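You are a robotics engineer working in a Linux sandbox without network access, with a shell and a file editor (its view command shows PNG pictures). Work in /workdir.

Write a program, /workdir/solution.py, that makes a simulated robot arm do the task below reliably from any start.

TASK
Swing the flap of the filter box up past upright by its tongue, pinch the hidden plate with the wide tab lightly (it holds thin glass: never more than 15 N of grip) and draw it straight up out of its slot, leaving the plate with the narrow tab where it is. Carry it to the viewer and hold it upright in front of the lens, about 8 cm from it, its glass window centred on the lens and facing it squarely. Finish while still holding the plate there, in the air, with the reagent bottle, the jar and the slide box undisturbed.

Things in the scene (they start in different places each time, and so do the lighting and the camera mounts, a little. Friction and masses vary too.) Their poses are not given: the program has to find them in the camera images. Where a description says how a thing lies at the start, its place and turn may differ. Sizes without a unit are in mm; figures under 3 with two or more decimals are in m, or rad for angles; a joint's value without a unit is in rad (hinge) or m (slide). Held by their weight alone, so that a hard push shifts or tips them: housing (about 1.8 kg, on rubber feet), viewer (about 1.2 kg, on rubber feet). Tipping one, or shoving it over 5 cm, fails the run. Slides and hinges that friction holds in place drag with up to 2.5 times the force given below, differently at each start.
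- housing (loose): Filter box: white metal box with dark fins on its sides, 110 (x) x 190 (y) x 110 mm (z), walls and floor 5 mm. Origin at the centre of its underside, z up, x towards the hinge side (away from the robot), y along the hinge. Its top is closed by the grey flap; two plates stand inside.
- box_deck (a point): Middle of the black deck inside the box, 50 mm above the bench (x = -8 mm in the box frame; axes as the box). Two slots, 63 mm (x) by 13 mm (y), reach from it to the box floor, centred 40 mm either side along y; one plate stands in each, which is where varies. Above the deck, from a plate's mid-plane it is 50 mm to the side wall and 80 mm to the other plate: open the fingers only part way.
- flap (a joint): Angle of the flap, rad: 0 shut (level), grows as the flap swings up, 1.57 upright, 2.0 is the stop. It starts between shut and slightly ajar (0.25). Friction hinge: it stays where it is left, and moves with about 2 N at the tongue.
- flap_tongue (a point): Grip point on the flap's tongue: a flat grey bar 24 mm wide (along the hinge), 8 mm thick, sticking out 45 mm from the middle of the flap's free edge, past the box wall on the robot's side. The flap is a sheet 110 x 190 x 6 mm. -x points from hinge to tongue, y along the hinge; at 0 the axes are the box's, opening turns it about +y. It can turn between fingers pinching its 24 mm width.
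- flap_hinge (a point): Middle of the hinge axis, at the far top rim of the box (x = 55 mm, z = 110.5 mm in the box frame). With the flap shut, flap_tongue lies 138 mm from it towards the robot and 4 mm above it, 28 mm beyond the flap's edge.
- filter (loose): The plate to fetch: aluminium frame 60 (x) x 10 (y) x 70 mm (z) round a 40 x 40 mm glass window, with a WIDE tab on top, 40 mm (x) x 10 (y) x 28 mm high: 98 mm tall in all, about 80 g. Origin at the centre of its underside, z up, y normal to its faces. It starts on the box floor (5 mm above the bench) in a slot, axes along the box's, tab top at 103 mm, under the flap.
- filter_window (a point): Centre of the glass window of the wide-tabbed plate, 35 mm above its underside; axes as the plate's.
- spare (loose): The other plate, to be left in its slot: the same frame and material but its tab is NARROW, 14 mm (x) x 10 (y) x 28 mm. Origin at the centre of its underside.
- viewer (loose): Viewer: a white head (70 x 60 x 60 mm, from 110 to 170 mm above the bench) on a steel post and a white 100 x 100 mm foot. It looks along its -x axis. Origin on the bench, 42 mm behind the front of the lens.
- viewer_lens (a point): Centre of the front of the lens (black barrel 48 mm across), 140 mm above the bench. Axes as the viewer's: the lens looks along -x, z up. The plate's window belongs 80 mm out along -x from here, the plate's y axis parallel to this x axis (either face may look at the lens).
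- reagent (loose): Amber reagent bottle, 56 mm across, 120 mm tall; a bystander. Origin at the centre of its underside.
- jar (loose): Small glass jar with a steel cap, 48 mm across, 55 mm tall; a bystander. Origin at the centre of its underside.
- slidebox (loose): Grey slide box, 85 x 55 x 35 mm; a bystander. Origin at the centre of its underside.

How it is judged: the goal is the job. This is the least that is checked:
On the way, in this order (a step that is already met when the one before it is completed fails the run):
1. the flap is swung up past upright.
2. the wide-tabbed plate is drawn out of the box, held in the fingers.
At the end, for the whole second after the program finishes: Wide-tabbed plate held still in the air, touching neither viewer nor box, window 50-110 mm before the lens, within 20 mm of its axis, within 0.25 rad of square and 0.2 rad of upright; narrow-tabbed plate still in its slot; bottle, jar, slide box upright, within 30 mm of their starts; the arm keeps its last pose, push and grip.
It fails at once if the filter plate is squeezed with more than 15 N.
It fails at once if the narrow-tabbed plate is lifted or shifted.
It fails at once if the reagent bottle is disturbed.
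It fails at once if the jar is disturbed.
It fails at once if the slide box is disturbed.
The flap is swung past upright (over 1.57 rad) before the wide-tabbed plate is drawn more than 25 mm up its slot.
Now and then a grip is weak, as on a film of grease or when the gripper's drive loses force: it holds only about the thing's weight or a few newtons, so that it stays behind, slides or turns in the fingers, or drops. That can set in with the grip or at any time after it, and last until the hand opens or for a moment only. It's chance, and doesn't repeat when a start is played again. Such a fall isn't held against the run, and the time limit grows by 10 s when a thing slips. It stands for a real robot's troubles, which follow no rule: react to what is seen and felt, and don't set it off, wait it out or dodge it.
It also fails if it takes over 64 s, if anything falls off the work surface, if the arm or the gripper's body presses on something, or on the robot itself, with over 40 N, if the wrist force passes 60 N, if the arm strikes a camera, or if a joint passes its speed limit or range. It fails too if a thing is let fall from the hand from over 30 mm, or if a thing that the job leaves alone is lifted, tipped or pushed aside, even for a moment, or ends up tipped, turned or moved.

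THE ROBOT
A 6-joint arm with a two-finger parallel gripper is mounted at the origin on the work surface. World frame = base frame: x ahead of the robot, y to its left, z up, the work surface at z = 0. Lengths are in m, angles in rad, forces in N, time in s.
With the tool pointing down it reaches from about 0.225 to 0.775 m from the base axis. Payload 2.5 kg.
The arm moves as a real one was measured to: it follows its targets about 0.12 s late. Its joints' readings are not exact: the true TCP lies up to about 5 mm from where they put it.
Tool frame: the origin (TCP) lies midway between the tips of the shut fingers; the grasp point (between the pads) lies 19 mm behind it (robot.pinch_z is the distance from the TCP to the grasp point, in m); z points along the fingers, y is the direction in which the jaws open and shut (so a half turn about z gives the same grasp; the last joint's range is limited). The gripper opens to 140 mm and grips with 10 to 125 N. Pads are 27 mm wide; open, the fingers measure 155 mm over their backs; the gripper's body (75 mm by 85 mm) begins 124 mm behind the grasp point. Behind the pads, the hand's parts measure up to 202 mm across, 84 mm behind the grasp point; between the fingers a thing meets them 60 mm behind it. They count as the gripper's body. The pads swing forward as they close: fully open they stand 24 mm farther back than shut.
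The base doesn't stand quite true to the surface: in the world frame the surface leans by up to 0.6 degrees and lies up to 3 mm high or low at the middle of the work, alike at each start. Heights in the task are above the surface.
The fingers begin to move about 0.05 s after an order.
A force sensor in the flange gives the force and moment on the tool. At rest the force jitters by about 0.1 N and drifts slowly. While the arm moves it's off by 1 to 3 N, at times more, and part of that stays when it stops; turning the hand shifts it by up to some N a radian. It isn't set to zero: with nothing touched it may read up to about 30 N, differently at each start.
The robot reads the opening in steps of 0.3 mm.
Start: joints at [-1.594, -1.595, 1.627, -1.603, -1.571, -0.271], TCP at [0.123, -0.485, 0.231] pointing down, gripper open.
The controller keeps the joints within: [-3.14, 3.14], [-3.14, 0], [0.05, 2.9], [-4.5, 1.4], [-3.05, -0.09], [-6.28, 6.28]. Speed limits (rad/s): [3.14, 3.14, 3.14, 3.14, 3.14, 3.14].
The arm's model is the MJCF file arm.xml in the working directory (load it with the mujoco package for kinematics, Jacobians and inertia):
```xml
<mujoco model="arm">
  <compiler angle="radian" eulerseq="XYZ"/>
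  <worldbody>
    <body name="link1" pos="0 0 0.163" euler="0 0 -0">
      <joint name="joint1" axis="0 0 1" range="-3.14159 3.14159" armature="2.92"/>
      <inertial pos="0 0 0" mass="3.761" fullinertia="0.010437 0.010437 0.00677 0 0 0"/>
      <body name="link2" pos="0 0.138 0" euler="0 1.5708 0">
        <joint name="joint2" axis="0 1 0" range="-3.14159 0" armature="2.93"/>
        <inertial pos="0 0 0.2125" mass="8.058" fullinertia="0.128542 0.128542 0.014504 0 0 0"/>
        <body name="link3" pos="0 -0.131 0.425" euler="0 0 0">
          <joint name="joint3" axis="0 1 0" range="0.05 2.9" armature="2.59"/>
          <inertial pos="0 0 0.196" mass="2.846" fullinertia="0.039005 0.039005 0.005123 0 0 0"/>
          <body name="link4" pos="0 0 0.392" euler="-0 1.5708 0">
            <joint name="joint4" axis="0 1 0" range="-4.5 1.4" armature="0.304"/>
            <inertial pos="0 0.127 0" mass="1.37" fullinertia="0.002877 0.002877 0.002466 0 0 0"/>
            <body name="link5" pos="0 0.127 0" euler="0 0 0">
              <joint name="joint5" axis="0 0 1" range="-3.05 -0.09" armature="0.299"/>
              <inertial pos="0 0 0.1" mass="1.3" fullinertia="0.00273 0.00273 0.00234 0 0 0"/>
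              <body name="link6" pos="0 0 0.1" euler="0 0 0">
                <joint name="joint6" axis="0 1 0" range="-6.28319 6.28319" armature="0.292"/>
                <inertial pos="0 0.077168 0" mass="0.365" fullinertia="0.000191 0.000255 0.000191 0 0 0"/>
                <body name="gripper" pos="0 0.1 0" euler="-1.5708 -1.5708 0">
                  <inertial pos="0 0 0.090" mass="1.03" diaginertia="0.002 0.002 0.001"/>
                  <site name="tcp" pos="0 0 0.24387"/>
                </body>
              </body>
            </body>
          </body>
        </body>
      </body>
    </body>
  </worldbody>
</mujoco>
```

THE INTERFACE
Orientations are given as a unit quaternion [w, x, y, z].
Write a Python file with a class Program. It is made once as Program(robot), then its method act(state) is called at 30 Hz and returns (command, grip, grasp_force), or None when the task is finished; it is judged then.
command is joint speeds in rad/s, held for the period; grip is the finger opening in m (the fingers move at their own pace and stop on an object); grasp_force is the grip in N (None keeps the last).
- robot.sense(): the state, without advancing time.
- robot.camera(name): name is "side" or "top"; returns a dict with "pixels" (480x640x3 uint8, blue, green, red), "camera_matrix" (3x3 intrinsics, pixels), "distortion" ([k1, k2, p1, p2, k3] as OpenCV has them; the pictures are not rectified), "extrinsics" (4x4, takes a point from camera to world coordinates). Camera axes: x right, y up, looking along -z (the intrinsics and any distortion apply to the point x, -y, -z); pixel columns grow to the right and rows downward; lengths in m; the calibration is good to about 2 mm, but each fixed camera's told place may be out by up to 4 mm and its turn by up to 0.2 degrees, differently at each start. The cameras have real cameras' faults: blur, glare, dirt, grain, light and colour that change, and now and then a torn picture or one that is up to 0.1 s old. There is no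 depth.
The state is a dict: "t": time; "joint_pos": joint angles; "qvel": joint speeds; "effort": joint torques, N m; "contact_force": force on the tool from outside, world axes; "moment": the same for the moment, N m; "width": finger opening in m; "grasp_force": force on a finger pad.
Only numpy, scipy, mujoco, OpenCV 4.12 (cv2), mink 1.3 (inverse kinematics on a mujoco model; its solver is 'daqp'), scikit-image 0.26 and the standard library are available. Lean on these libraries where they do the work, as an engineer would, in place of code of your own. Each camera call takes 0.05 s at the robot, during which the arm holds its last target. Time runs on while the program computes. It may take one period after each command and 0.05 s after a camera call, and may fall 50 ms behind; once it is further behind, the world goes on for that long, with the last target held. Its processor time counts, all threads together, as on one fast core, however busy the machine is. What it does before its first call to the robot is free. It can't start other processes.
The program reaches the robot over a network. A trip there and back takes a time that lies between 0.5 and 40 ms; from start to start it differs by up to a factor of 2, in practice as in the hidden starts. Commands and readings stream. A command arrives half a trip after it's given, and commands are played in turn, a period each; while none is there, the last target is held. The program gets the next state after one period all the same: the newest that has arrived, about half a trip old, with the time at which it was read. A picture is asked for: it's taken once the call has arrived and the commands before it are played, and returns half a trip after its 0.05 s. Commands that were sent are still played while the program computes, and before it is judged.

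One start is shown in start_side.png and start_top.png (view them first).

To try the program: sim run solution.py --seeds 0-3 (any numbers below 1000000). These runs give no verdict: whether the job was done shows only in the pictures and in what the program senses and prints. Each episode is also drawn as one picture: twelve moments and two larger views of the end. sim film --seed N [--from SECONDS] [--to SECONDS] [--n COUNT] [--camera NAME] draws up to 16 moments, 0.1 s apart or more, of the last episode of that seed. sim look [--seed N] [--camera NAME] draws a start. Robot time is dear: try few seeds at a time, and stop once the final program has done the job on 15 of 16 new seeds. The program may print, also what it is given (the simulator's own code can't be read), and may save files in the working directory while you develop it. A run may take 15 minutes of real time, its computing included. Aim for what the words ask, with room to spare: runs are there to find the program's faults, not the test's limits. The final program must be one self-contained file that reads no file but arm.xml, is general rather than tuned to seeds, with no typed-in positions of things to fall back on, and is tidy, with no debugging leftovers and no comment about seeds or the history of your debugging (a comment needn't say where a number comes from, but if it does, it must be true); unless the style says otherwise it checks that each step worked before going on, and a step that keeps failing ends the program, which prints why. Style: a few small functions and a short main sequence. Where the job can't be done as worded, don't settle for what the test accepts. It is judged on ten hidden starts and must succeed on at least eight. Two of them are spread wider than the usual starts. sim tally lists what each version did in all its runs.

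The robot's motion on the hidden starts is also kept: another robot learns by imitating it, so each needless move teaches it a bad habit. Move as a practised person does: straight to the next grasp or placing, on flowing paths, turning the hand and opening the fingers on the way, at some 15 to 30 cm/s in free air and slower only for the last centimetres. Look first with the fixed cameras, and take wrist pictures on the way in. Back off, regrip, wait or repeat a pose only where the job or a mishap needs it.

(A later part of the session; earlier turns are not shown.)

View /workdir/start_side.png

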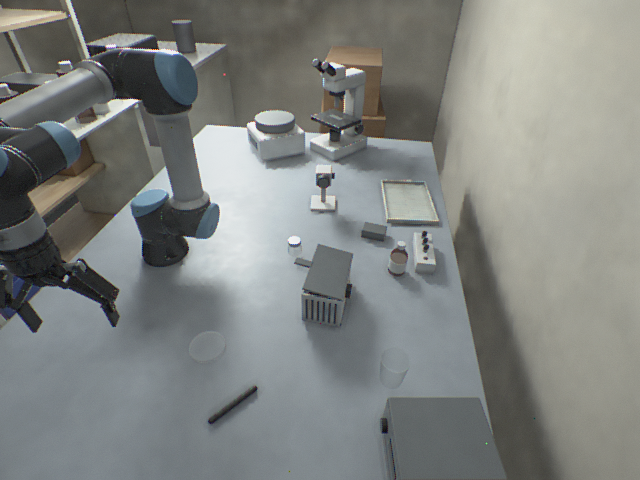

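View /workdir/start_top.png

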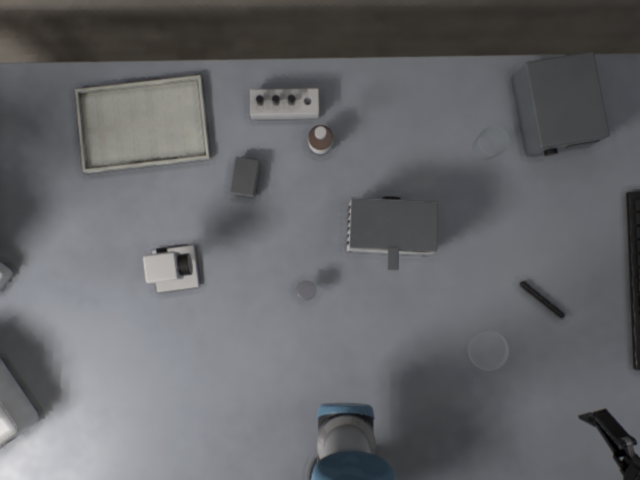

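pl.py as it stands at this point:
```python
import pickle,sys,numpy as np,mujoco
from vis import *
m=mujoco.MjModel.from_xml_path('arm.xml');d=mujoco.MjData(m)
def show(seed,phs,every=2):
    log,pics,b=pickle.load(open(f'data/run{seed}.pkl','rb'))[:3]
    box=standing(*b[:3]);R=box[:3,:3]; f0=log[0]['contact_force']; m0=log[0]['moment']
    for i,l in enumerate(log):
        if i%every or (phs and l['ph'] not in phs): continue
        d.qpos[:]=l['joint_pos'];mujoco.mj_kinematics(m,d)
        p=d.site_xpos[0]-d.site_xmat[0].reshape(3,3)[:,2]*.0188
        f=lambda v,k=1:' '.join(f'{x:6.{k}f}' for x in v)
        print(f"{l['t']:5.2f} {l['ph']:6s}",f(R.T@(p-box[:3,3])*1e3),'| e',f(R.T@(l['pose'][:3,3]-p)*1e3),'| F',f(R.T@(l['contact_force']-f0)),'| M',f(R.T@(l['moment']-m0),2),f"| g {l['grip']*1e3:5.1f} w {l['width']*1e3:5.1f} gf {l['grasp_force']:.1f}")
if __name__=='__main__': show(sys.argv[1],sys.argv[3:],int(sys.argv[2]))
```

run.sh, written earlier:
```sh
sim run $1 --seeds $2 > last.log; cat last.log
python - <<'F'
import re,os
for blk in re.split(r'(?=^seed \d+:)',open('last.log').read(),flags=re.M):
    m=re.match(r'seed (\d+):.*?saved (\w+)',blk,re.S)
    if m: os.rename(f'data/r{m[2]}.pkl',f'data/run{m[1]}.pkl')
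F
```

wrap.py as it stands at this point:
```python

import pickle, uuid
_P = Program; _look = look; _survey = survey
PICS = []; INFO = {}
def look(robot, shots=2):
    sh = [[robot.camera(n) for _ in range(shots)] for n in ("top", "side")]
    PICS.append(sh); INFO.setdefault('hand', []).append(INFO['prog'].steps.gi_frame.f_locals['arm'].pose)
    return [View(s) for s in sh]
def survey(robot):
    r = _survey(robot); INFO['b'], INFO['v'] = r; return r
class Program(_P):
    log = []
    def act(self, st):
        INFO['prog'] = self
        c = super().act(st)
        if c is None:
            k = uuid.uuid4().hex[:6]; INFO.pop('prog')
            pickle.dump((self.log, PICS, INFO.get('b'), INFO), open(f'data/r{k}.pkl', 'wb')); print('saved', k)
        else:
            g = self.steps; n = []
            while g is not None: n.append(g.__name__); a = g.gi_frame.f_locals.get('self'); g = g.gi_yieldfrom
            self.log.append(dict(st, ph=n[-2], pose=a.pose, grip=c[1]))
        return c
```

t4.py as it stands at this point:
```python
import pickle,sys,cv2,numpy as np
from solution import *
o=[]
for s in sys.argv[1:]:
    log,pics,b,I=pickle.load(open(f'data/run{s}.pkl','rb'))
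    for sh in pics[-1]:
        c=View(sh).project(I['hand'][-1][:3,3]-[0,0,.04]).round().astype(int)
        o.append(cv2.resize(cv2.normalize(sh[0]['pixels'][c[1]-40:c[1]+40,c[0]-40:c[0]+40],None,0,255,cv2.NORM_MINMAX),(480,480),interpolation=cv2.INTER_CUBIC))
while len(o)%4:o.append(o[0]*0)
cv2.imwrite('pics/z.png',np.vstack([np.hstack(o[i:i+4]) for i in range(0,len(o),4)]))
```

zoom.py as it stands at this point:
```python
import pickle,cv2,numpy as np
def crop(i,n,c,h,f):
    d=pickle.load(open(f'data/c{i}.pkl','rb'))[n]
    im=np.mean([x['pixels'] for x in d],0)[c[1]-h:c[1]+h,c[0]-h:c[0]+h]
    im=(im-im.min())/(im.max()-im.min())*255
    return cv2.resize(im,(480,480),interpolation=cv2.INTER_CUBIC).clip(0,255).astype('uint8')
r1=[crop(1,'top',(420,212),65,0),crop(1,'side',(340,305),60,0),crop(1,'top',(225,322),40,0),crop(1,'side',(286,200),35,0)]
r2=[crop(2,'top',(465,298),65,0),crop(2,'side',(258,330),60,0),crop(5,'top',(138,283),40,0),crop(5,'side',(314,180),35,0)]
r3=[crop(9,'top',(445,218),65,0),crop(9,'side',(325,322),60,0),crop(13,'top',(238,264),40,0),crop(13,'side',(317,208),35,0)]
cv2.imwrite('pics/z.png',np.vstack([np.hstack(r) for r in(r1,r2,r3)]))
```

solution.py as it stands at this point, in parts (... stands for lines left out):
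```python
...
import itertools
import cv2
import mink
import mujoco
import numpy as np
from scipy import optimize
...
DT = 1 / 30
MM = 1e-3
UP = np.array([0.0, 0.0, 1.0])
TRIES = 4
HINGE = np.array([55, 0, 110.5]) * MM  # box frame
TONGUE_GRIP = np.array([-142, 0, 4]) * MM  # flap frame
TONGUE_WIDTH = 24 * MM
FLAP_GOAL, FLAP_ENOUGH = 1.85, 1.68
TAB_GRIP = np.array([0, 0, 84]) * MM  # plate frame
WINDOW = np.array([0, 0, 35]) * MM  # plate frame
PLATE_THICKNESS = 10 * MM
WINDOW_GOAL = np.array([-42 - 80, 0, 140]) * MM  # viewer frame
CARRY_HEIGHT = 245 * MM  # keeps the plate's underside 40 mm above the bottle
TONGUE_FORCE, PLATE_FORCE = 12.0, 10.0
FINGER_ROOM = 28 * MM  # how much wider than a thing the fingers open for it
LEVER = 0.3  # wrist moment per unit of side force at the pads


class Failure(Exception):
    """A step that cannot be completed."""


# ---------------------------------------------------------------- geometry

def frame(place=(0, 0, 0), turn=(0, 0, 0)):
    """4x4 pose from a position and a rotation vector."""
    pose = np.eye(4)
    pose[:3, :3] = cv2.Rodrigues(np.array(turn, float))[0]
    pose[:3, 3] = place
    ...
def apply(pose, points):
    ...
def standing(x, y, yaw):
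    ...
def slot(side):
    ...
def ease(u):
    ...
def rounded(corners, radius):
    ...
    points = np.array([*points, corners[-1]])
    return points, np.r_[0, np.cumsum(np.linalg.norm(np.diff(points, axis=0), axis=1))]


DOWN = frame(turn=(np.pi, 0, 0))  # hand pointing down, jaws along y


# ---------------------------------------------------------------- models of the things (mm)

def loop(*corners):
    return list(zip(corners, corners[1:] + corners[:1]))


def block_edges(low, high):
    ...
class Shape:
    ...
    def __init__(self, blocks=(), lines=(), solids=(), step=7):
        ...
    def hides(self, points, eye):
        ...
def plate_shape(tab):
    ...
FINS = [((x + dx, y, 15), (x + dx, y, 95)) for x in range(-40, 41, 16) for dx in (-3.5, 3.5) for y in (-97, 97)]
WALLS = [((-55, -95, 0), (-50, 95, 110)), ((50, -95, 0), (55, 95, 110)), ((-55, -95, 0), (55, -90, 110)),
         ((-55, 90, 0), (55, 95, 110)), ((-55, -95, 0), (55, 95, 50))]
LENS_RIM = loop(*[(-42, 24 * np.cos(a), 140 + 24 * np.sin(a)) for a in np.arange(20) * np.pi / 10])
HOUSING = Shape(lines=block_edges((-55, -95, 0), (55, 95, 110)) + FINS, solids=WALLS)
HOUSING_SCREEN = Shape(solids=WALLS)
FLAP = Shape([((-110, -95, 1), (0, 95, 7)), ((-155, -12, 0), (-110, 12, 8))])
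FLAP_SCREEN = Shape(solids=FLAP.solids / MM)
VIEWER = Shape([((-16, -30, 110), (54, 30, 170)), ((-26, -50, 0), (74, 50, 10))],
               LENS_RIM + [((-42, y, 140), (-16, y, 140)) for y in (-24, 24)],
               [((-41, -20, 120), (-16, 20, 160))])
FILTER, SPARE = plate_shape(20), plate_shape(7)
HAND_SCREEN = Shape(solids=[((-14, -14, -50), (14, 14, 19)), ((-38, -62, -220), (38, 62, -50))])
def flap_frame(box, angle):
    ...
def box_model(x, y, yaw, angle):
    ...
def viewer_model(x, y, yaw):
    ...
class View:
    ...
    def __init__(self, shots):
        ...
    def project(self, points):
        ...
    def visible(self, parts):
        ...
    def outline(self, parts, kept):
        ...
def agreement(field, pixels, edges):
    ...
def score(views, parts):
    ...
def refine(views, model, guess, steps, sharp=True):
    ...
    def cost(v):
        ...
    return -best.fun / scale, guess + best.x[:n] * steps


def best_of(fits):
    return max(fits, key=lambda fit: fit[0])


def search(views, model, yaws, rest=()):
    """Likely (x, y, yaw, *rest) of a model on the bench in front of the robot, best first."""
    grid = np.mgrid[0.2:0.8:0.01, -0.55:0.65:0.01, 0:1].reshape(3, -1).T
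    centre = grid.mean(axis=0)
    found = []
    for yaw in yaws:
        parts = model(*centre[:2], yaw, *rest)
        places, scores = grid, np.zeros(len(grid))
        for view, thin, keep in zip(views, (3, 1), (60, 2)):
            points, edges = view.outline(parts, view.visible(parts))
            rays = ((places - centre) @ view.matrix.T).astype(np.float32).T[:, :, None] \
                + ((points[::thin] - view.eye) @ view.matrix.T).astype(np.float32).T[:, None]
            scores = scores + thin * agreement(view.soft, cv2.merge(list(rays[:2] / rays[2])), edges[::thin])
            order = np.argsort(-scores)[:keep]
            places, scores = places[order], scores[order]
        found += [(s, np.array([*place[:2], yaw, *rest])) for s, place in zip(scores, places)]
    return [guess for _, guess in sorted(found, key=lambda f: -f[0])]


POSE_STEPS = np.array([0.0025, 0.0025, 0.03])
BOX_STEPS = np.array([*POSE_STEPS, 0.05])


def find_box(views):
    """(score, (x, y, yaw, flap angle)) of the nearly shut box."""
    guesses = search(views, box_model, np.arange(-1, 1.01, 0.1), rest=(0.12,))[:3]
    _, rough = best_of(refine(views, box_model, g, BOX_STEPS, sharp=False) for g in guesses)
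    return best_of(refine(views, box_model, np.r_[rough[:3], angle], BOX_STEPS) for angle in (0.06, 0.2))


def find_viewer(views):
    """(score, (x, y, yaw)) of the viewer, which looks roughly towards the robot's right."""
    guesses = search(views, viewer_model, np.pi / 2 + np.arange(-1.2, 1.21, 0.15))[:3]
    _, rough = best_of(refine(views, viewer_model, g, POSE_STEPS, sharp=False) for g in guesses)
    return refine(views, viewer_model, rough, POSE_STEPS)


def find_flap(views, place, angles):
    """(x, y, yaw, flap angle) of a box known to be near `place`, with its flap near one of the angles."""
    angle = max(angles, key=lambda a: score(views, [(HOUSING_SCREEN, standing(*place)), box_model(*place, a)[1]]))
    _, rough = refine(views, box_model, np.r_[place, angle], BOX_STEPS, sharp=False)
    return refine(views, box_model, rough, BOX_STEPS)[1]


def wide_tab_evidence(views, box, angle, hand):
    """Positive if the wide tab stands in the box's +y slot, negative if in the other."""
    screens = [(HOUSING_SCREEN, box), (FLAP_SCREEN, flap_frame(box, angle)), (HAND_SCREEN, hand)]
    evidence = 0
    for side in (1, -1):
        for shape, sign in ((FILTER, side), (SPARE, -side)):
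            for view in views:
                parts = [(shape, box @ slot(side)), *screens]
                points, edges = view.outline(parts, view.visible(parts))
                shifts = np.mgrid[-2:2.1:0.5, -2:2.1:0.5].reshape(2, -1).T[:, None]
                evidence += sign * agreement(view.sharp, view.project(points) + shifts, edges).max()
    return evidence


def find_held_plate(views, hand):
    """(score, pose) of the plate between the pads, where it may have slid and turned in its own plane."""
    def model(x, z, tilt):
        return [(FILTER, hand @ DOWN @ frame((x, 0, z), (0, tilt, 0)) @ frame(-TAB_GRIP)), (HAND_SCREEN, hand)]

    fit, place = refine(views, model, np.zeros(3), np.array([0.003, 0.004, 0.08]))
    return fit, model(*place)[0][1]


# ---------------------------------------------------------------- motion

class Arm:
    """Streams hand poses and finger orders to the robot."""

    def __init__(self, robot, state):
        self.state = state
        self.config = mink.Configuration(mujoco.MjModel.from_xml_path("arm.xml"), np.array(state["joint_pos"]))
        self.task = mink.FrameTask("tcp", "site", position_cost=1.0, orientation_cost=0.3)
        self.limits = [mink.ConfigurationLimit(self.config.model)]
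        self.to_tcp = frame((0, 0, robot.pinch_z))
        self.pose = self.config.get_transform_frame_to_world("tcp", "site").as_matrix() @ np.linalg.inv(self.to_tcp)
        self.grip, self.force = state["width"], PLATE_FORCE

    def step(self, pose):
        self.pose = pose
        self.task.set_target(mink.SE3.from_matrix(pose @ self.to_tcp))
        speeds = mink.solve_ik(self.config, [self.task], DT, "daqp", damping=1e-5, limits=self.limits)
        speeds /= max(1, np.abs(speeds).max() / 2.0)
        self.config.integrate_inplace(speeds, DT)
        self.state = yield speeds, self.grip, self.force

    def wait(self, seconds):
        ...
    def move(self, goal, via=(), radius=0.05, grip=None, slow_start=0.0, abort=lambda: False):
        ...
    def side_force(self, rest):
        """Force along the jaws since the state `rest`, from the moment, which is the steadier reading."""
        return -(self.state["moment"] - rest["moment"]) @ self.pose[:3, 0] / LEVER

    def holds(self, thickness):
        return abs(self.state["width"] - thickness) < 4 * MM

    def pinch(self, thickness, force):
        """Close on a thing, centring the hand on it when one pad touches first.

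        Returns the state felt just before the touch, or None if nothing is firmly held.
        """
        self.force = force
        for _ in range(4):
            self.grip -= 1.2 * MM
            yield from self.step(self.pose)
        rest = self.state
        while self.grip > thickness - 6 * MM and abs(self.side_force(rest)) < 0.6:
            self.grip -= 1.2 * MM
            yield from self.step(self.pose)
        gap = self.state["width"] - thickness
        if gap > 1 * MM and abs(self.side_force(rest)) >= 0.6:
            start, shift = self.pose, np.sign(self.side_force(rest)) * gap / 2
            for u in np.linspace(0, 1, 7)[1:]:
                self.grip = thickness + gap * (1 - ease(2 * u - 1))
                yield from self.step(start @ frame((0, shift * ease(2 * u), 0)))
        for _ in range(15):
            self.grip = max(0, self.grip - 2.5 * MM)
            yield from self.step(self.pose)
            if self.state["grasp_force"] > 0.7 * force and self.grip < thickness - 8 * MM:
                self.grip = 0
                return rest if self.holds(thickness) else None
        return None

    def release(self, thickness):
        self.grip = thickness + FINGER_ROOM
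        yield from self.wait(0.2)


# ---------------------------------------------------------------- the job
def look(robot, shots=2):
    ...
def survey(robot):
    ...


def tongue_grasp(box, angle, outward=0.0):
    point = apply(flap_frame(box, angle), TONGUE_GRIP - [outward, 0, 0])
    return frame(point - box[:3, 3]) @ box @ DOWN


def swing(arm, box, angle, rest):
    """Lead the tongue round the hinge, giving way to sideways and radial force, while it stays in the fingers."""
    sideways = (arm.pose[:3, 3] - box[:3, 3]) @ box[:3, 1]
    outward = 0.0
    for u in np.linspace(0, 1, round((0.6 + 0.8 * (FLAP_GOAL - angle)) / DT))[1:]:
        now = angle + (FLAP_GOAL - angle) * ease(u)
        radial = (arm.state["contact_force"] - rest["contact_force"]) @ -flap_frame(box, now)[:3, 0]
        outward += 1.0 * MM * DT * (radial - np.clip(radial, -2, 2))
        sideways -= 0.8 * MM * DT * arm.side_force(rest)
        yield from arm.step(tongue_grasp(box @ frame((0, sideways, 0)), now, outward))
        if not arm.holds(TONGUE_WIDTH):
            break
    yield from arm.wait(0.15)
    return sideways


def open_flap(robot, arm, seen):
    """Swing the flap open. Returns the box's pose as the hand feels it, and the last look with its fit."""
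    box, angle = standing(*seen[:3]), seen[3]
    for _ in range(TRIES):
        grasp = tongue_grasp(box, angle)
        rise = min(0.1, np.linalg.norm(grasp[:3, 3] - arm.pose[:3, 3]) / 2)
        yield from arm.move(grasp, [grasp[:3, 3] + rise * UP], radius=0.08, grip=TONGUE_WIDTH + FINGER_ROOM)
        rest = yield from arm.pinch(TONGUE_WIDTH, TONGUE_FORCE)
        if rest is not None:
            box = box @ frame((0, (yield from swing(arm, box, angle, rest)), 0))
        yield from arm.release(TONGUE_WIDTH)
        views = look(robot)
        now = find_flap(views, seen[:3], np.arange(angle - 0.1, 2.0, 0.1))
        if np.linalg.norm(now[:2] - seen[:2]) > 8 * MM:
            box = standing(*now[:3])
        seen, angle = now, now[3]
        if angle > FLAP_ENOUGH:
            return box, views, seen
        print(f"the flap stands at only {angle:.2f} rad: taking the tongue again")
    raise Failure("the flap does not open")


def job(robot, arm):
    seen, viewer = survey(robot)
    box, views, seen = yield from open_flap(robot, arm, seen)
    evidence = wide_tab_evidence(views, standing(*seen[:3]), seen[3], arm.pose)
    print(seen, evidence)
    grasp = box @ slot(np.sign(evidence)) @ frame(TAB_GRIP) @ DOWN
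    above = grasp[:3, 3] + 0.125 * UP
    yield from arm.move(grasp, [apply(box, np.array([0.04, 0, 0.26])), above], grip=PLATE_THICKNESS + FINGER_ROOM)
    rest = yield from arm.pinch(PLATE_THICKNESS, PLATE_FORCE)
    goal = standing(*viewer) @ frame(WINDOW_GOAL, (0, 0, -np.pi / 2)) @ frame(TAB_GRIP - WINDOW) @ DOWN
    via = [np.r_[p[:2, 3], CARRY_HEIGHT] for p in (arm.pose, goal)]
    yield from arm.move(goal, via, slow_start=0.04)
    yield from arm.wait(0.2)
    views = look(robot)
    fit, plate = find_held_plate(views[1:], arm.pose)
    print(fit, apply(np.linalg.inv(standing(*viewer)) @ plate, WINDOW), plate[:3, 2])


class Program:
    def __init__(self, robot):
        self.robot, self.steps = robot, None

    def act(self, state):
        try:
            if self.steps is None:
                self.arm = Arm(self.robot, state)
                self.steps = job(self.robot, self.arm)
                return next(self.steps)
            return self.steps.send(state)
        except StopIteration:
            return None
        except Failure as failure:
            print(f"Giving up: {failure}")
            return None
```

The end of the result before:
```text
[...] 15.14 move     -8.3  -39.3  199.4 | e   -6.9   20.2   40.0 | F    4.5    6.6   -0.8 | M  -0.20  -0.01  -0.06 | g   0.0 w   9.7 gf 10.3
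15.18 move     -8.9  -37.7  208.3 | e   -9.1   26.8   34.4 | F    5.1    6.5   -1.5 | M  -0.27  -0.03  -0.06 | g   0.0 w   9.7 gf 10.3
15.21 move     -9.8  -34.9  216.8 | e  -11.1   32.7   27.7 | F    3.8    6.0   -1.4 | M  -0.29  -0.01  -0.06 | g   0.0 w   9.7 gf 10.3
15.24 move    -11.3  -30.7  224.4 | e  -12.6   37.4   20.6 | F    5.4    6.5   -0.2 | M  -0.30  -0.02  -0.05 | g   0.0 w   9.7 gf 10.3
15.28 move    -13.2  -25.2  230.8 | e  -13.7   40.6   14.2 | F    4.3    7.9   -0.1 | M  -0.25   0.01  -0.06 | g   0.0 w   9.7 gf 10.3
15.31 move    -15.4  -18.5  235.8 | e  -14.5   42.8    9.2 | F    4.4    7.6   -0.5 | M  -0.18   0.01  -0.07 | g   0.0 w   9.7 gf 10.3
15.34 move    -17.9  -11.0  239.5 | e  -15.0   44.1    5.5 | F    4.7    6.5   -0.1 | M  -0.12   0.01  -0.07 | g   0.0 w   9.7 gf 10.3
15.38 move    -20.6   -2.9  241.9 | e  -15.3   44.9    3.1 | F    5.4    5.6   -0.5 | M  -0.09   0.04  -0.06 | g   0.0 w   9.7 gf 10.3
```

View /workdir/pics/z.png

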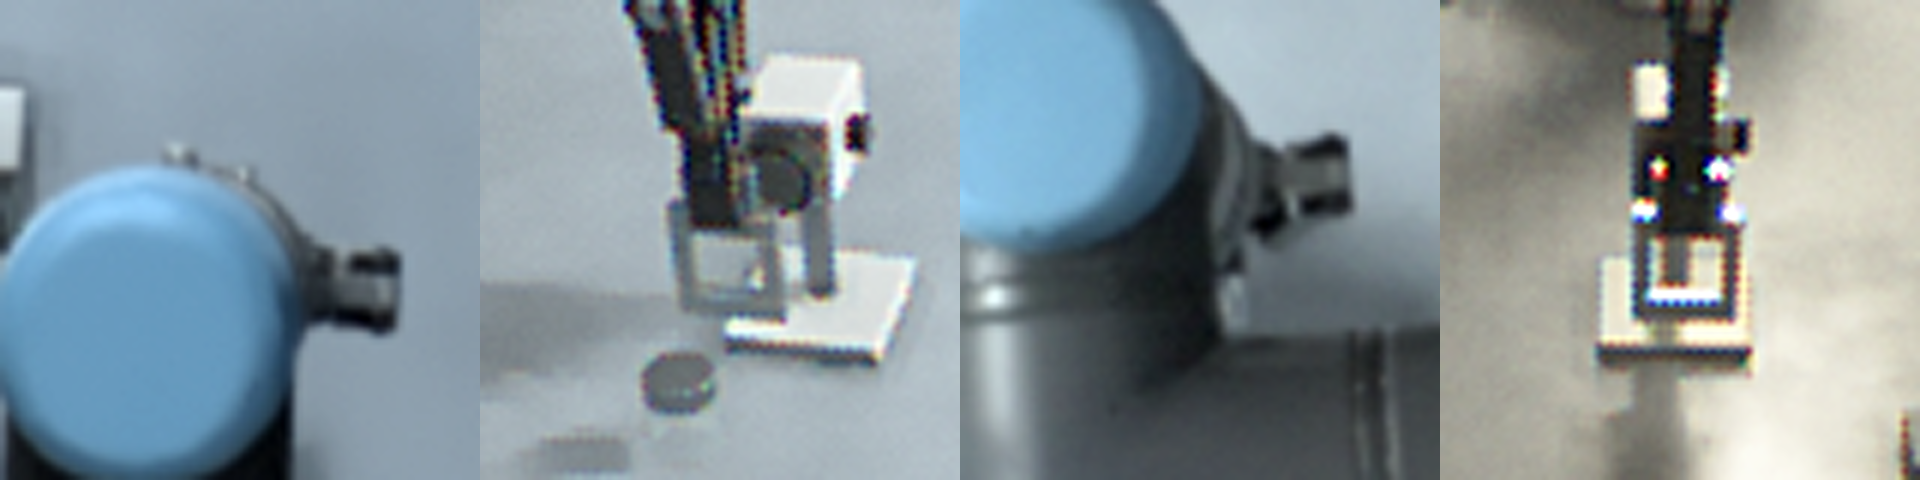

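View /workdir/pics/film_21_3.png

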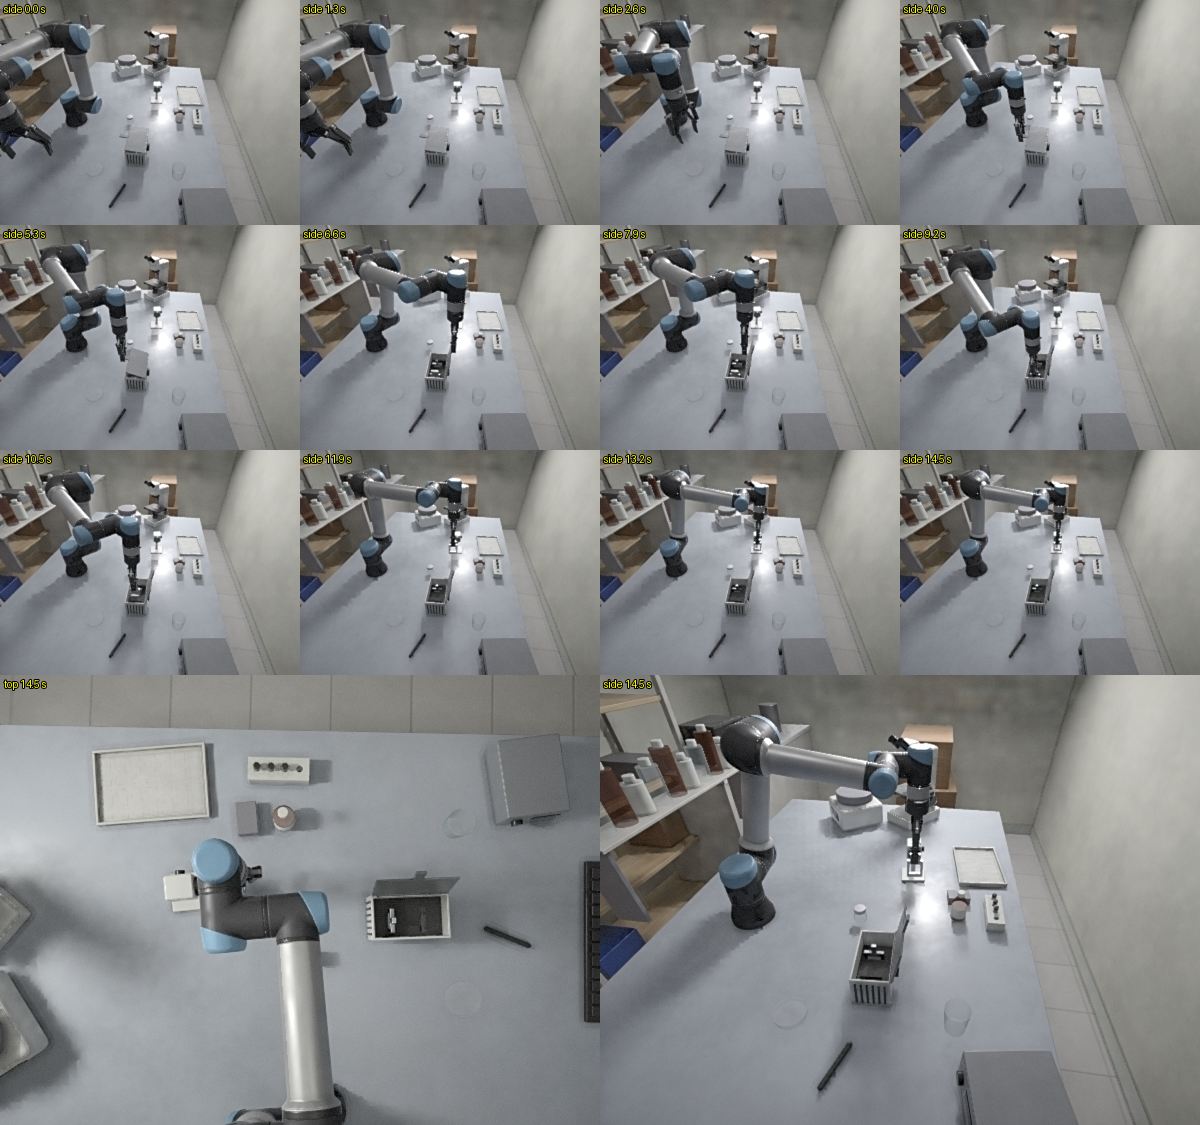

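```bash
cd /workdir; python - <<'E'
s=open('solution.py').read()
def between(a,b,new):
    global s
    i=s.index(a); j=s.index(b,i); s=s[:i]+new+s[j:]
s=s.replace('''TONGUE_FORCE, PLATE_FORCE = 12.0, 10.0
''','''GRIP_FORCE = 10.0  # the gripper's least: spares the glass, and lets the tongue turn between the pads
''')
s=s.replace('''LEVER = 0.3  # wrist moment per unit of side force at the pads
''','''LEVER = 0.3  # wrist moment per unit of side force at the pads
STIFFNESS = 5 / MM  # of the arm against side force at the pads
''')
between('def search(','POSE_STEPS =','''def scan(views, parts, offsets):
    """(score, offset) for the two best of many world offsets of posed parts; the first view shortlists."""
    scores = np.zeros(len(offsets))
    for view, keep in zip(views, (60, 2)[-len(views):]):
        points, edges = view.outline(parts, view.visible(parts))
        thin = 3 if len(offsets) > 1000 else 1
        moved, still = (np.float32(view.matrix @ p.T) for p in (offsets, points[::thin] - view.eye))
        u, v, depth = moved[:, :, None] + still[:, None]
        scores = scores + thin * agreement(view.soft, cv2.merge([u / depth, v / depth]), edges[::thin])
        order = np.argsort(-scores)[:keep]
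        offsets, scores = offsets[order], scores[order]
    return list(zip(scores, offsets))


def search_bench(views, model, yaws, rest, steps):
    """Rough (x, y, yaw, *rest) of a model on the bench in front of the robot."""
    grid = np.mgrid[0.2:0.8:0.01, -0.55:0.65:0.01, 0:1].reshape(3, -1).T
    centre = grid.mean(axis=0)
    found = [(fit, np.r_[(centre + offset)[:2], yaw, rest]) for yaw in yaws
             for fit, offset in scan(views, model(*centre[:2], yaw, *rest), grid - centre)]
    found.sort(key=lambda f: -f[0])
    return best_of(refine(views, model, guess, steps, sharp=False) for _, guess in found[:3])[1]


''')
between('def find_box','def wide_tab','''def find_box(views):
    """(score, (x, y, yaw, flap angle)) of the nearly shut box."""
    rough = search_bench(views, box_model, np.arange(-1, 1.01, 0.1), [0.12], BOX_STEPS)
    return best_of(refine(views, box_model, np.r_[rough[:3], angle], BOX_STEPS) for angle in (0.06, 0.2))


def find_viewer(views):
    """(score, (x, y, yaw)) of the viewer, which looks roughly towards the robot's right."""
    rough = search_bench(views, viewer_model, np.pi / 2 + np.arange(-1.2, 1.21, 0.15), [], POSE_STEPS)
    return refine(views, viewer_model, rough, POSE_STEPS)


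def find_flap(views, place, felt):
    """(x, y, yaw, flap angle) of a box that is near `place`, with its flap near the angle felt."""
    box = standing(*place)
    angle = max(np.clip(felt + np.arange(-0.2, 0.21, 0.05), 0, 2),
                key=lambda a: score(views, [(HOUSING_SCREEN, box), (FLAP, flap_frame(box, a))]))
    return refine(views, box_model, np.r_[place, angle], BOX_STEPS)[1]


''')
between('def find_held_plate','# ------------','''def find_held_plate(views, hand):
    """(score, pose) of the plate between the pads, where it may have slid and turned in its own plane."""
    def model(x, z, tilt):
        return [(FILTER, hand @ DOWN @ frame((x, 0, z), (0, tilt, 0)) @ frame(-TAB_GRIP)), (HAND_SCREEN, hand)]

    axes = (hand @ DOWN)[:3, [0, 2]]
    slides = np.mgrid[-18:19:3, -33:10:3].reshape(2, -1).T * MM
    found = [(fit, np.r_[offset @ axes, tilt]) for tilt in np.arange(-1, 1.01, 0.1)
             for fit, offset in scan(views, model(0, 0, tilt), slides @ axes.T)]
    guesses = np.zeros(3), best_of(found)[1]
    fit, place = best_of(refine(views, model, guess, np.array([0.003, 0.004, 0.08])) for guess in guesses)
    return fit, model(*place)[0][1]


''')
s=s.replace('self.grip, self.force = state["width"], PLATE_FORCE','self.grip = state["width"]').replace('self.grip, self.force\n','self.grip, GRIP_FORCE\n')
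between('    def pinch(','    def release','''    def pinch(self, thickness):
        """Close on a thing, centring the hand on it by the pad that touches first.

        Returns the state felt just before the touch, or None if nothing is firmly held.
        """
        yield from self.close_until(lambda: False, 4)
        rest = self.state
        yield from self.close_until(lambda: abs(self.side_force(rest)) > 0.6 or self.grip < thickness - 4 * MM)
        gap = self.state["width"] - thickness
        if gap > 1 * MM and abs(self.side_force(rest)) > 0.6:
            start, shift = self.pose, np.sign(self.side_force(rest)) * gap / 2
            for u in np.linspace(0, 2, 6)[1:]:
                self.grip = thickness + gap * (1 - ease(u - 1))
                yield from self.step(start @ frame((0, shift * ease(u), 0)))
        firm = yield from self.close_until(lambda: self.state["grasp_force"] > 0.8 * GRIP_FORCE, 15)
        if not (firm and self.holds(thickness)):
            return None
        self.grip = 0.0
        yield from self.wait(2 * DT)
        self.pose = self.pose @ frame((0, self.side_force(rest) / STIFFNESS, 0))
        return rest

    def close_until(self, condition, periods=40):
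        for _ in range(periods):
            if condition():
                return True
            self.grip = max(0.0, self.grip - 1.3 * MM)
            yield from self.step(self.pose)
        return False

''')
between('def swing(','class Program','''def swing(arm, box, angle, rest):
    """Lead the tongue round the hinge, yielding to side and radial force. Returns the flap's angle as felt."""
    sideways = outward = 0.0
    angles = angle + (FLAP_GOAL - angle) * ease(np.arange(0, 1, DT / (0.6 + 0.9 * (FLAP_GOAL - angle))))
    for i, now in enumerate([*angles, *[FLAP_GOAL] * 4]):
        radial = (arm.state["contact_force"] - rest["contact_force"]) @ -flap_frame(box, now)[:3, 0]
        outward += 1.5 * MM * DT * (radial - np.clip(radial, -1.5, 1.5))
        sideways -= 1.2 * MM * DT * arm.side_force(rest)
        yield from arm.step(tongue_grasp(box @ frame((0, sideways, 0)), now, outward))
        if not arm.holds(TONGUE_WIDTH):
            # The hand is some periods behind its order, and the tongue has left by the pads' edge.
            return max(angle, angles[max(0, i - 6)] - 0.15)
    return FLAP_GOAL - 0.05


def open_flap(robot, arm, seen):
    """Swing the flap open. Returns the box's pose as the hand feels it, and the last look with its fit."""
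    box, angle = standing(*seen[:3]), seen[3]
    for _ in range(TRIES):
        grasp = tongue_grasp(box, angle)
        rise = min(0.1, np.linalg.norm(grasp[:3, 3] - arm.pose[:3, 3]) / 2)
        yield from arm.move(grasp, [grasp[:3, 3] + rise * UP], radius=0.08, grip=TONGUE_WIDTH + FINGER_ROOM)
        rest = yield from arm.pinch(TONGUE_WIDTH)
        if rest is not None:
            box = arm.pose @ np.linalg.inv(grasp) @ box
            angle = yield from swing(arm, box, angle, rest)
        yield from arm.release(TONGUE_WIDTH)
        views = look(robot)
        now = find_flap(views, seen[:3], angle)
        if np.linalg.norm(now[:2] - seen[:2]) > 8 * MM:
            box = standing(*now[:3])
        seen, angle = now, now[3]
        if angle > FLAP_ENOUGH:
            return box, views, seen
        print(f"The flap stands at only {angle:.2f} rad: taking the tongue again.")
    raise Failure("the flap does not open")


def choose_slot(robot, arm, box, views, seen):
    """The side of the box (+1 or -1) on which the wide tab is seen; the hand stands aside only if in doubt."""
    evidence = 0
    for _ in range(TRIES):
        evidence += wide_tab_evidence(views, standing(*seen[:3]), seen[3], arm.pose)
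        print("DBG", seen, evidence)
        if abs(evidence) > 0.12:
            return np.sign(evidence)
        yield from arm.move(box @ frame((0, -0.12, 0.3)) @ DOWN, [apply(box, np.array([0.03, 0, 0.28]))])
        yield from arm.wait(0.2)
        views = look(robot, shots=4)
    raise Failure("the wide tab cannot be told from the narrow one")


def carry_route(box, start, goal):
    """Corners of the way from a slot to the goal: straight up, past the end of the open flap, and over."""
    first, last = (np.r_[pose[:2, 3], CARRY_HEIGHT] for pose in (start, goal))
    a, b = (apply(np.linalg.inv(box), p) for p in (first, last))
    gate = np.array([-0.008, 0.14, CARRY_HEIGHT])
    if b[1] > gate[1] + 0.02 and np.interp(gate[1], [a[1], b[1]], [a[0], b[0]]) > 0.01:
        return [first, apply(box, gate), last]
    return [first, last]


def fetch(arm, box, side, goal):
    """Draw the plate from its slot and carry it to the goal; grips anew if it stays behind in the slot."""
    grasp = box @ slot(side) @ frame(TAB_GRIP) @ DOWN
    via = [apply(box, np.array([0.04, 0, 0.26])), grasp[:3, 3] + 0.125 * UP]
    for _ in range(TRIES):
        yield from arm.move(grasp, via, grip=PLATE_THICKNESS + FINGER_ROOM)
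        if (yield from arm.pinch(PLATE_THICKNESS)) is not None:
            print("DBG plate offset", (np.linalg.inv(grasp) @ arm.pose)[1, 3] * 1e3)
            grasp = arm.pose
            if (yield from arm.move(goal, carry_route(box, grasp, goal), slow_start=0.04,
                                    abort=lambda: not arm.holds(PLATE_THICKNESS))):
                return
            if arm.pose[2, 3] - grasp[2, 3] > 0.12:
                raise Failure("the plate has fallen")
        print("The plate is not held: gripping it again.")
        yield from arm.release(PLATE_THICKNESS)
        via = []
    raise Failure("the plate does not stay in the fingers")


def present(robot, arm, target):
    """Check by sight that the plate is at the target pose, and make up for any slip in the fingers."""
    for _ in range(TRIES + 2):
        yield from arm.wait(0.2)
        fit, plate = find_held_plate(look(robot)[1:], arm.pose)
        yield from arm.wait(DT)
        if not arm.holds(PLATE_THICKNESS):
            raise Failure("the plate has fallen")
        miss = np.linalg.norm(apply(plate, WINDOW) - apply(target, WINDOW))
        tilt = np.arccos(min(1, plate[2, 2]))
        print("DBG", fit, (apply(np.linalg.inv(target) @ plate, WINDOW) - WINDOW) * 1e3, tilt)
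        if fit < 0.25:
            continue
        if miss < 9 * MM and tilt < 0.1:
            return
        print(f"The plate has slipped ({miss / MM:.0f} mm, {tilt:.2f} rad): moving the hand to make up for it.")
        yield from arm.move(target @ np.linalg.inv(plate) @ arm.pose)
    raise Failure("the plate is not seen to stay before the lens")


def job(robot, arm):
    seen, viewer = survey(robot)
    target = standing(*viewer) @ frame(WINDOW_GOAL, (0, 0, -np.pi / 2)) @ frame(-WINDOW)
    box, views, seen = yield from open_flap(robot, arm, seen)
    side = yield from choose_slot(robot, arm, box, views, seen)
    yield from fetch(arm, box, side, target @ frame(TAB_GRIP) @ DOWN)
    yield from present(robot, arm, target)


''')
open('solution.py','w').write(s)
E
sed -i 's/self.log.append(dict(st, ph=n\[-2\]/self.log.append(dict(st, ph=n[min(2,len(n)-1)]/' wrap.py
cat solution.py wrap.py > exp.py; bash run.sh exp.py 2,4,5,6,8,10 | grep -v drawn
```

```text
seed 2: ran (13.89 s, 0.8 s of it while the program computed)
  peaks (forces smoothed over 0.04 s; joint_speed as a share of its limit): {'wrist_N': 5.4, 'joint_speed': 0.24}
  printed:
    DBG [ 0.44969405 -0.31478838 -0.29418665  1.78907263] -1.0765337757165934
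    DBG plate offset -0.031328255542223404
    DBG 0.5210884247726794 [ 7.25480550e-01 -1.93933159e-14 -4.17159663e-01] 0.012142609951033981
    saved cfcc82
seed 4: ran (14.92 s, 1.38 s of it while the program computed)
  peaks (forces smoothed over 0.04 s; joint_speed as a share of its limit): {'wrist_N': 5.24, 'joint_speed': 0.33}
  printed:
    DBG [ 0.60281289 -0.1040852  -0.30344926  1.74958145] -0.6207475672511262
    DBG plate offset -0.012613973699900083
    DBG 0.4627740571972272 [-2.12930887e-03 -9.68493019e-16  1.47617872e-03] 8.523724708736775e-06
    saved 8b0074
seed 5: ran (14.41 s, 1.23 s of it while the program computed)
  peaks (forces smoothed over 0.04 s; joint_speed as a share of its limit): {'wrist_N': 7.11, 'joint_speed': 0.28}
  printed:
    DBG [ 0.55799709 -0.03685295 -0.14666811  1.7434667 ] 0.6841302916193059
    DBG plate offset 0.016342561641721765
    DBG 0.5367068734581557 [ 1.14299461e+00 -4.69447504e-14 -2.05681530e-01] 0.016616682855393042
    saved e0b0c9
seed 6: ran (14.21 s, 1.07 s of it while the program computed)
  peaks (forces smoothed over 0.04 s; joint_speed as a share of its limit): {'wrist_N': 4.92, 'joint_speed': 0.28}
  printed:
    DBG [ 0.5014527  -0.1364384  -0.10168176  1.74917458] 0.5431533669210893
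    DBG plate offset 0.0446627453450435
    DBG 0.5055930705955278 [ 2.72005606e+00 -4.76040354e-14 -2.10705572e-01] 0.034155360621373
    saved f3523c
seed 8: ran (14.17 s, 1.03 s of it while the program computed)
  peaks (forces smoothed over 0.04 s; joint_speed as a share of its limit): {'wrist_N': 6.61, 'joint_speed': 0.31}
  printed:
    DBG [ 0.53301396 -0.17876342  0.19279194  1.76218431] 0.5469836152737624
    DBG plate offset -0.007199309769723161
    DBG 0.45693983075353856 [ 3.17308098e+00 -1.95470534e-14 -5.78024856e+00] 0.00821165401389618
    saved 9ddc93
seed 10: ran (14.19 s, 0.68 s of it while the program computed)
  peaks (forces smoothed over 0.04 s; joint_speed as a share of its limit): {'wrist_N': 4.93, 'joint_speed': 0.28}
  printed:
    DBG [ 0.53866106 -0.12745525 -0.24529695  1.8154215 ] -0.539244936260472
    DBG plate offset 0.01752482375846562
    DBG 0.4849554644629515 [1.33520913e+00 8.58868190e-15 5.58531439e+00] 0.02178348273478112
    saved ea5b47
6 run
```

```bash
cd /workdir; python pl.py 5 4 swing release;  python pl.py 4 4 swing release; cat > t5.py <<'E'
import pickle,sys,cv2,numpy as np
from solution import *
o=[]
for s in sys.argv[1:]:
    log,pics,b,I=pickle.load(open(f'data/run{s}.pkl','rb'))
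    for sh,p,h in ((pics[1][1],np.r_[b[:2],.12],50),(pics[-1][1],np.r_[b[:2],.12],50),(pics[-1][1],I['hand'][-1][:3,3]-[0,0,.04],40)):
        c=View(sh).project(p).round().astype(int)
        o.append(cv2.resize(cv2.normalize(sh[0]['pixels'][c[1]-h:c[1]+h,c[0]-h:c[0]+h],None,0,255,cv2.NORM_MINMAX),(300,300),interpolation=cv2.INTER_CUBIC))
    cv2.putText(o[-3],s,(5,25),0,.8,(0,0,255),2)
    print(s,'max grip on plate',max(l['grasp_force'] for l in log if l['width']<.015), 'min held', min([l['grasp_force'] for l in log if l['grip']==0]))
while len(o)%6:o.append(o[0]*0)
cv2.imwrite('pics/z.png',np.vstack([np.hstack(o[i:i+6]) for i in range(0,len(o),6)]))
E
python t5.py 2 4 5 6 8 10
```

View /workdir/pics/z.png

```text
 5.30 swing   -80.4   -0.5  153.5 | e    0.5   -0.4    1.5 | F   -1.3   -5.0    1.1 | M  -0.57   0.11   0.74 | g   0.0 w  23.3 gf 11.3
 5.43 swing   -80.2   -0.6  154.5 | e    2.5   -0.2    6.8 | F   -0.5   -2.9   -3.4 | M   0.16  -0.14   0.74 | g   0.0 w  23.3 gf 10.9
 5.57 swing   -78.5   -0.5  159.6 | e    5.3   -0.1   12.0 | F   -2.8   -3.2   -3.7 | M   0.22   0.70   0.74 | g   0.0 w  23.3 gf 10.9
 5.70 swing   -74.8   -0.4  168.9 | e    8.6   -0.0   15.9 | F   -5.6   -3.6   -2.3 | M   0.04   1.66   0.72 | g   0.0 w  23.3 gf 11.1
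 5.83 swing   -68.5   -0.3  181.4 | e   12.1   -0.0   18.4 | F   -7.7   -3.8   -0.3 | M  -0.01   1.92   0.75 | g   0.0 w  23.3 gf 11.2
 5.97 swing   -59.1   -0.2  196.0 | e   16.1   -0.0   18.8 | F   -6.8   -3.3   -0.8 | M   0.10   1.54   0.70 | g   0.0 w  23.3 gf 11.2
 6.10 swing   -46.4   -0.1  211.1 | e   20.2    0.0   17.4 | F   -7.7   -2.6   -0.3 | M   0.15   1.72   0.74 | g   0.0 w  23.3 gf 11.4
 6.23 swing   -30.4    0.1  225.2 | e   23.3    0.0   14.7 | F   -7.4   -2.7    0.5 | M   0.19   1.77   0.67 | g   0.0 w  23.3 gf 11.6
 6.37 swing   -11.8    0.3  237.2 | e   25.3    0.1   10.9 | F   -6.6   -2.1    1.8 | M   0.22   1.82   0.69 | g   0.0 w  23.3 gf 11.9
 6.50 swing     8.5    0.4  246.4 | e   25.7    0.1    6.7 | F   -5.3   -2.4    3.7 | M   0.28   1.74   0.65 | g   0.0 w  23.3 gf 12.2
 6.63 swing    29.2    0.7  252.2 | e   24.4    0.1    2.9 | F   -5.6   -2.4    5.4 | M   0.17   1.58   0.68 | g   0.0 w  23.3 gf 12.6
 6.77 swing    49.0    0.9  255.0 | e   21.8    0.1   -0.0 | F   -6.3   -3.3    5.6 | M   0.19   1.35   0.69 | g   0.0 w  23.3 gf 12.9
 6.90 swing    66.6    1.0  255.4 | e   17.9    0.1   -2.3 | F   -4.7   -2.6    4.3 | M   0.09   1.10   0.72 | g   0.0 w  23.3 gf 13.0
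 7.03 swing    81.2    1.2  254.0 | e   12.9    0.1   -2.7 | F   -3.2   -3.4    6.0 | M   0.01   0.85   0.71 | g   0.0 w  23.3 gf 13.3
 7.17 swing    91.7    1.3  252.2 | e    7.1    0.0   -1.7 | F   -4.3   -3.2    5.8 | M  -0.06   0.73   0.72 | g   0.0 w  23.3 gf 13.3
 7.30 swing    97.5    1.3  251.0 | e    1.8    0.0   -0.4 | F   -3.5   -3.8    3.8 | M  -0.15   0.73   0.74 | g   0.0 w  23.3 gf 13.2
 7.43 release   99.0    1.4  250.7 | e    0.4   -0.0   -0.1 | F   -4.0   -4.0    2.3 | M  -0.22   0.86   0.74 | g  52.0 w  23.3 gf 13.1
 5.62 swing   -83.8    0.9  140.7 | e    0.3   -0.2    1.5 | F    4.8   -0.8    0.7 | M  -0.22  -0.09  -0.02 | g   0.0 w  23.7 gf 10.5
 5.75 swing   -83.7    0.8  141.7 | e    1.8   -0.1    7.0 | F    5.9    0.5   -2.3 | M   0.16  -0.40  -0.03 | g   0.0 w  23.7 gf 10.2
 5.88 swing   -82.5    0.8  146.6 | e    4.1   -0.1   12.5 | F    4.7    0.2   -3.1 | M   0.31  -0.16  -0.02 | g   0.0 w  23.7 gf 10.2
 6.02 swing   -79.7    0.9  155.8 | e    7.0    0.0   16.8 | F    4.1    1.2   -2.6 | M   0.31   0.31  -0.03 | g   0.0 w  23.7 gf 10.2
 6.15 swing   -74.7    1.0  168.5 | e   10.7    0.0   19.6 | F    2.7    0.2   -3.3 | M   0.21   0.75  -0.03 | g   0.0 w  23.7 gf 10.3
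 6.28 swing   -66.8    1.1  183.3 | e   14.9   -0.0   20.8 | F    0.3   -0.4   -1.4 | M   0.26   1.00  -0.03 | g   0.0 w  23.7 gf 10.4
 6.42 swing   -55.7    1.2  199.2 | e   19.1    0.0   20.0 | F    2.3    0.7   -1.1 | M   0.40   1.03  -0.03 | g   0.0 w  23.7 gf 10.4
 6.55 swing   -41.3    1.4  214.7 | e   22.9    0.1   17.6 | F    1.8    1.4    0.1 | M   0.54   1.15  -0.03 | g   0.0 w  23.7 gf 10.5
 6.68 swing   -24.0    1.7  228.4 | e   25.5    0.1   14.0 | F    0.6    1.0    0.5 | M   0.59   1.16  -0.06 | g   0.0 w  23.7 gf 10.6
 6.82 swing    -4.5    1.9  239.5 | e   26.8    0.1    9.6 | F    1.3    2.6    0.2 | M   0.62   1.11  -0.08 | g   0.0 w  23.7 gf 10.7
 6.95 swing    16.1    2.2  247.3 | e   26.4    0.1    5.3 | F    1.7    2.4    3.2 | M   0.57   1.04  -0.10 | g   0.0 w  23.7 gf 10.8
 7.08 swing    36.5    2.5  251.7 | e   24.4    0.1    1.5 | F    2.5    1.3    1.5 | M   0.54   0.86  -0.12 | g   0.0 w  23.7 gf 11.0
 7.22 swing    55.5    2.7  253.2 | e   21.0    0.1   -1.3 | F    2.9    0.7    2.9 | M   0.49   0.72  -0.12 | g   0.0 w  23.7 gf 11.1
 7.35 swing    71.8    3.0  252.5 | e   16.5    0.1   -2.6 | F    3.2    1.4    3.4 | M   0.46   0.61  -0.14 | g   0.0 w  23.7 gf 11.2
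 7.48 swing    84.7    3.2  250.7 | e   11.1    0.1   -2.6 | F    2.7    0.3    3.1 | M   0.31   0.56  -0.13 | g   0.0 w  23.7 gf 11.2
 7.62 swing    93.5    3.3  248.8 | e    5.0    0.0   -1.2 | F    3.7    0.6    2.7 | M   0.22   0.45  -0.12 | g   0.0 w  23.7 gf 11.3
 7.75 release   97.5    3.4  247.8 | e    1.0    0.0   -0.2 | F    3.9    0.7    1.8 | M   0.12   0.45  -0.11 | g  52.0 w  23.7 gf 11.3
 7.88 release   98.4    3.4  247.6 | e    0.1    0.0    0.0 | F    6.2    0.4   -0.4 | M   0.07  -0.19  -0.13 | g  52.0 w  35.6 gf 0.0
2 max grip on plate 10.37334457039833 min held 10.189596712589264
4 max grip on plate 10.325429141521454 min held 10.199117213487625
5 max grip on plate 10.391482561826706 min held 10.273171216249466
6 max grip on plate 10.436265170574188 min held 10.153329223394394
8 max grip on plate 10.40428251028061 min held 10.031018704175949
10 max grip on plate 10.373231917619705 min held 9.90896925330162
```

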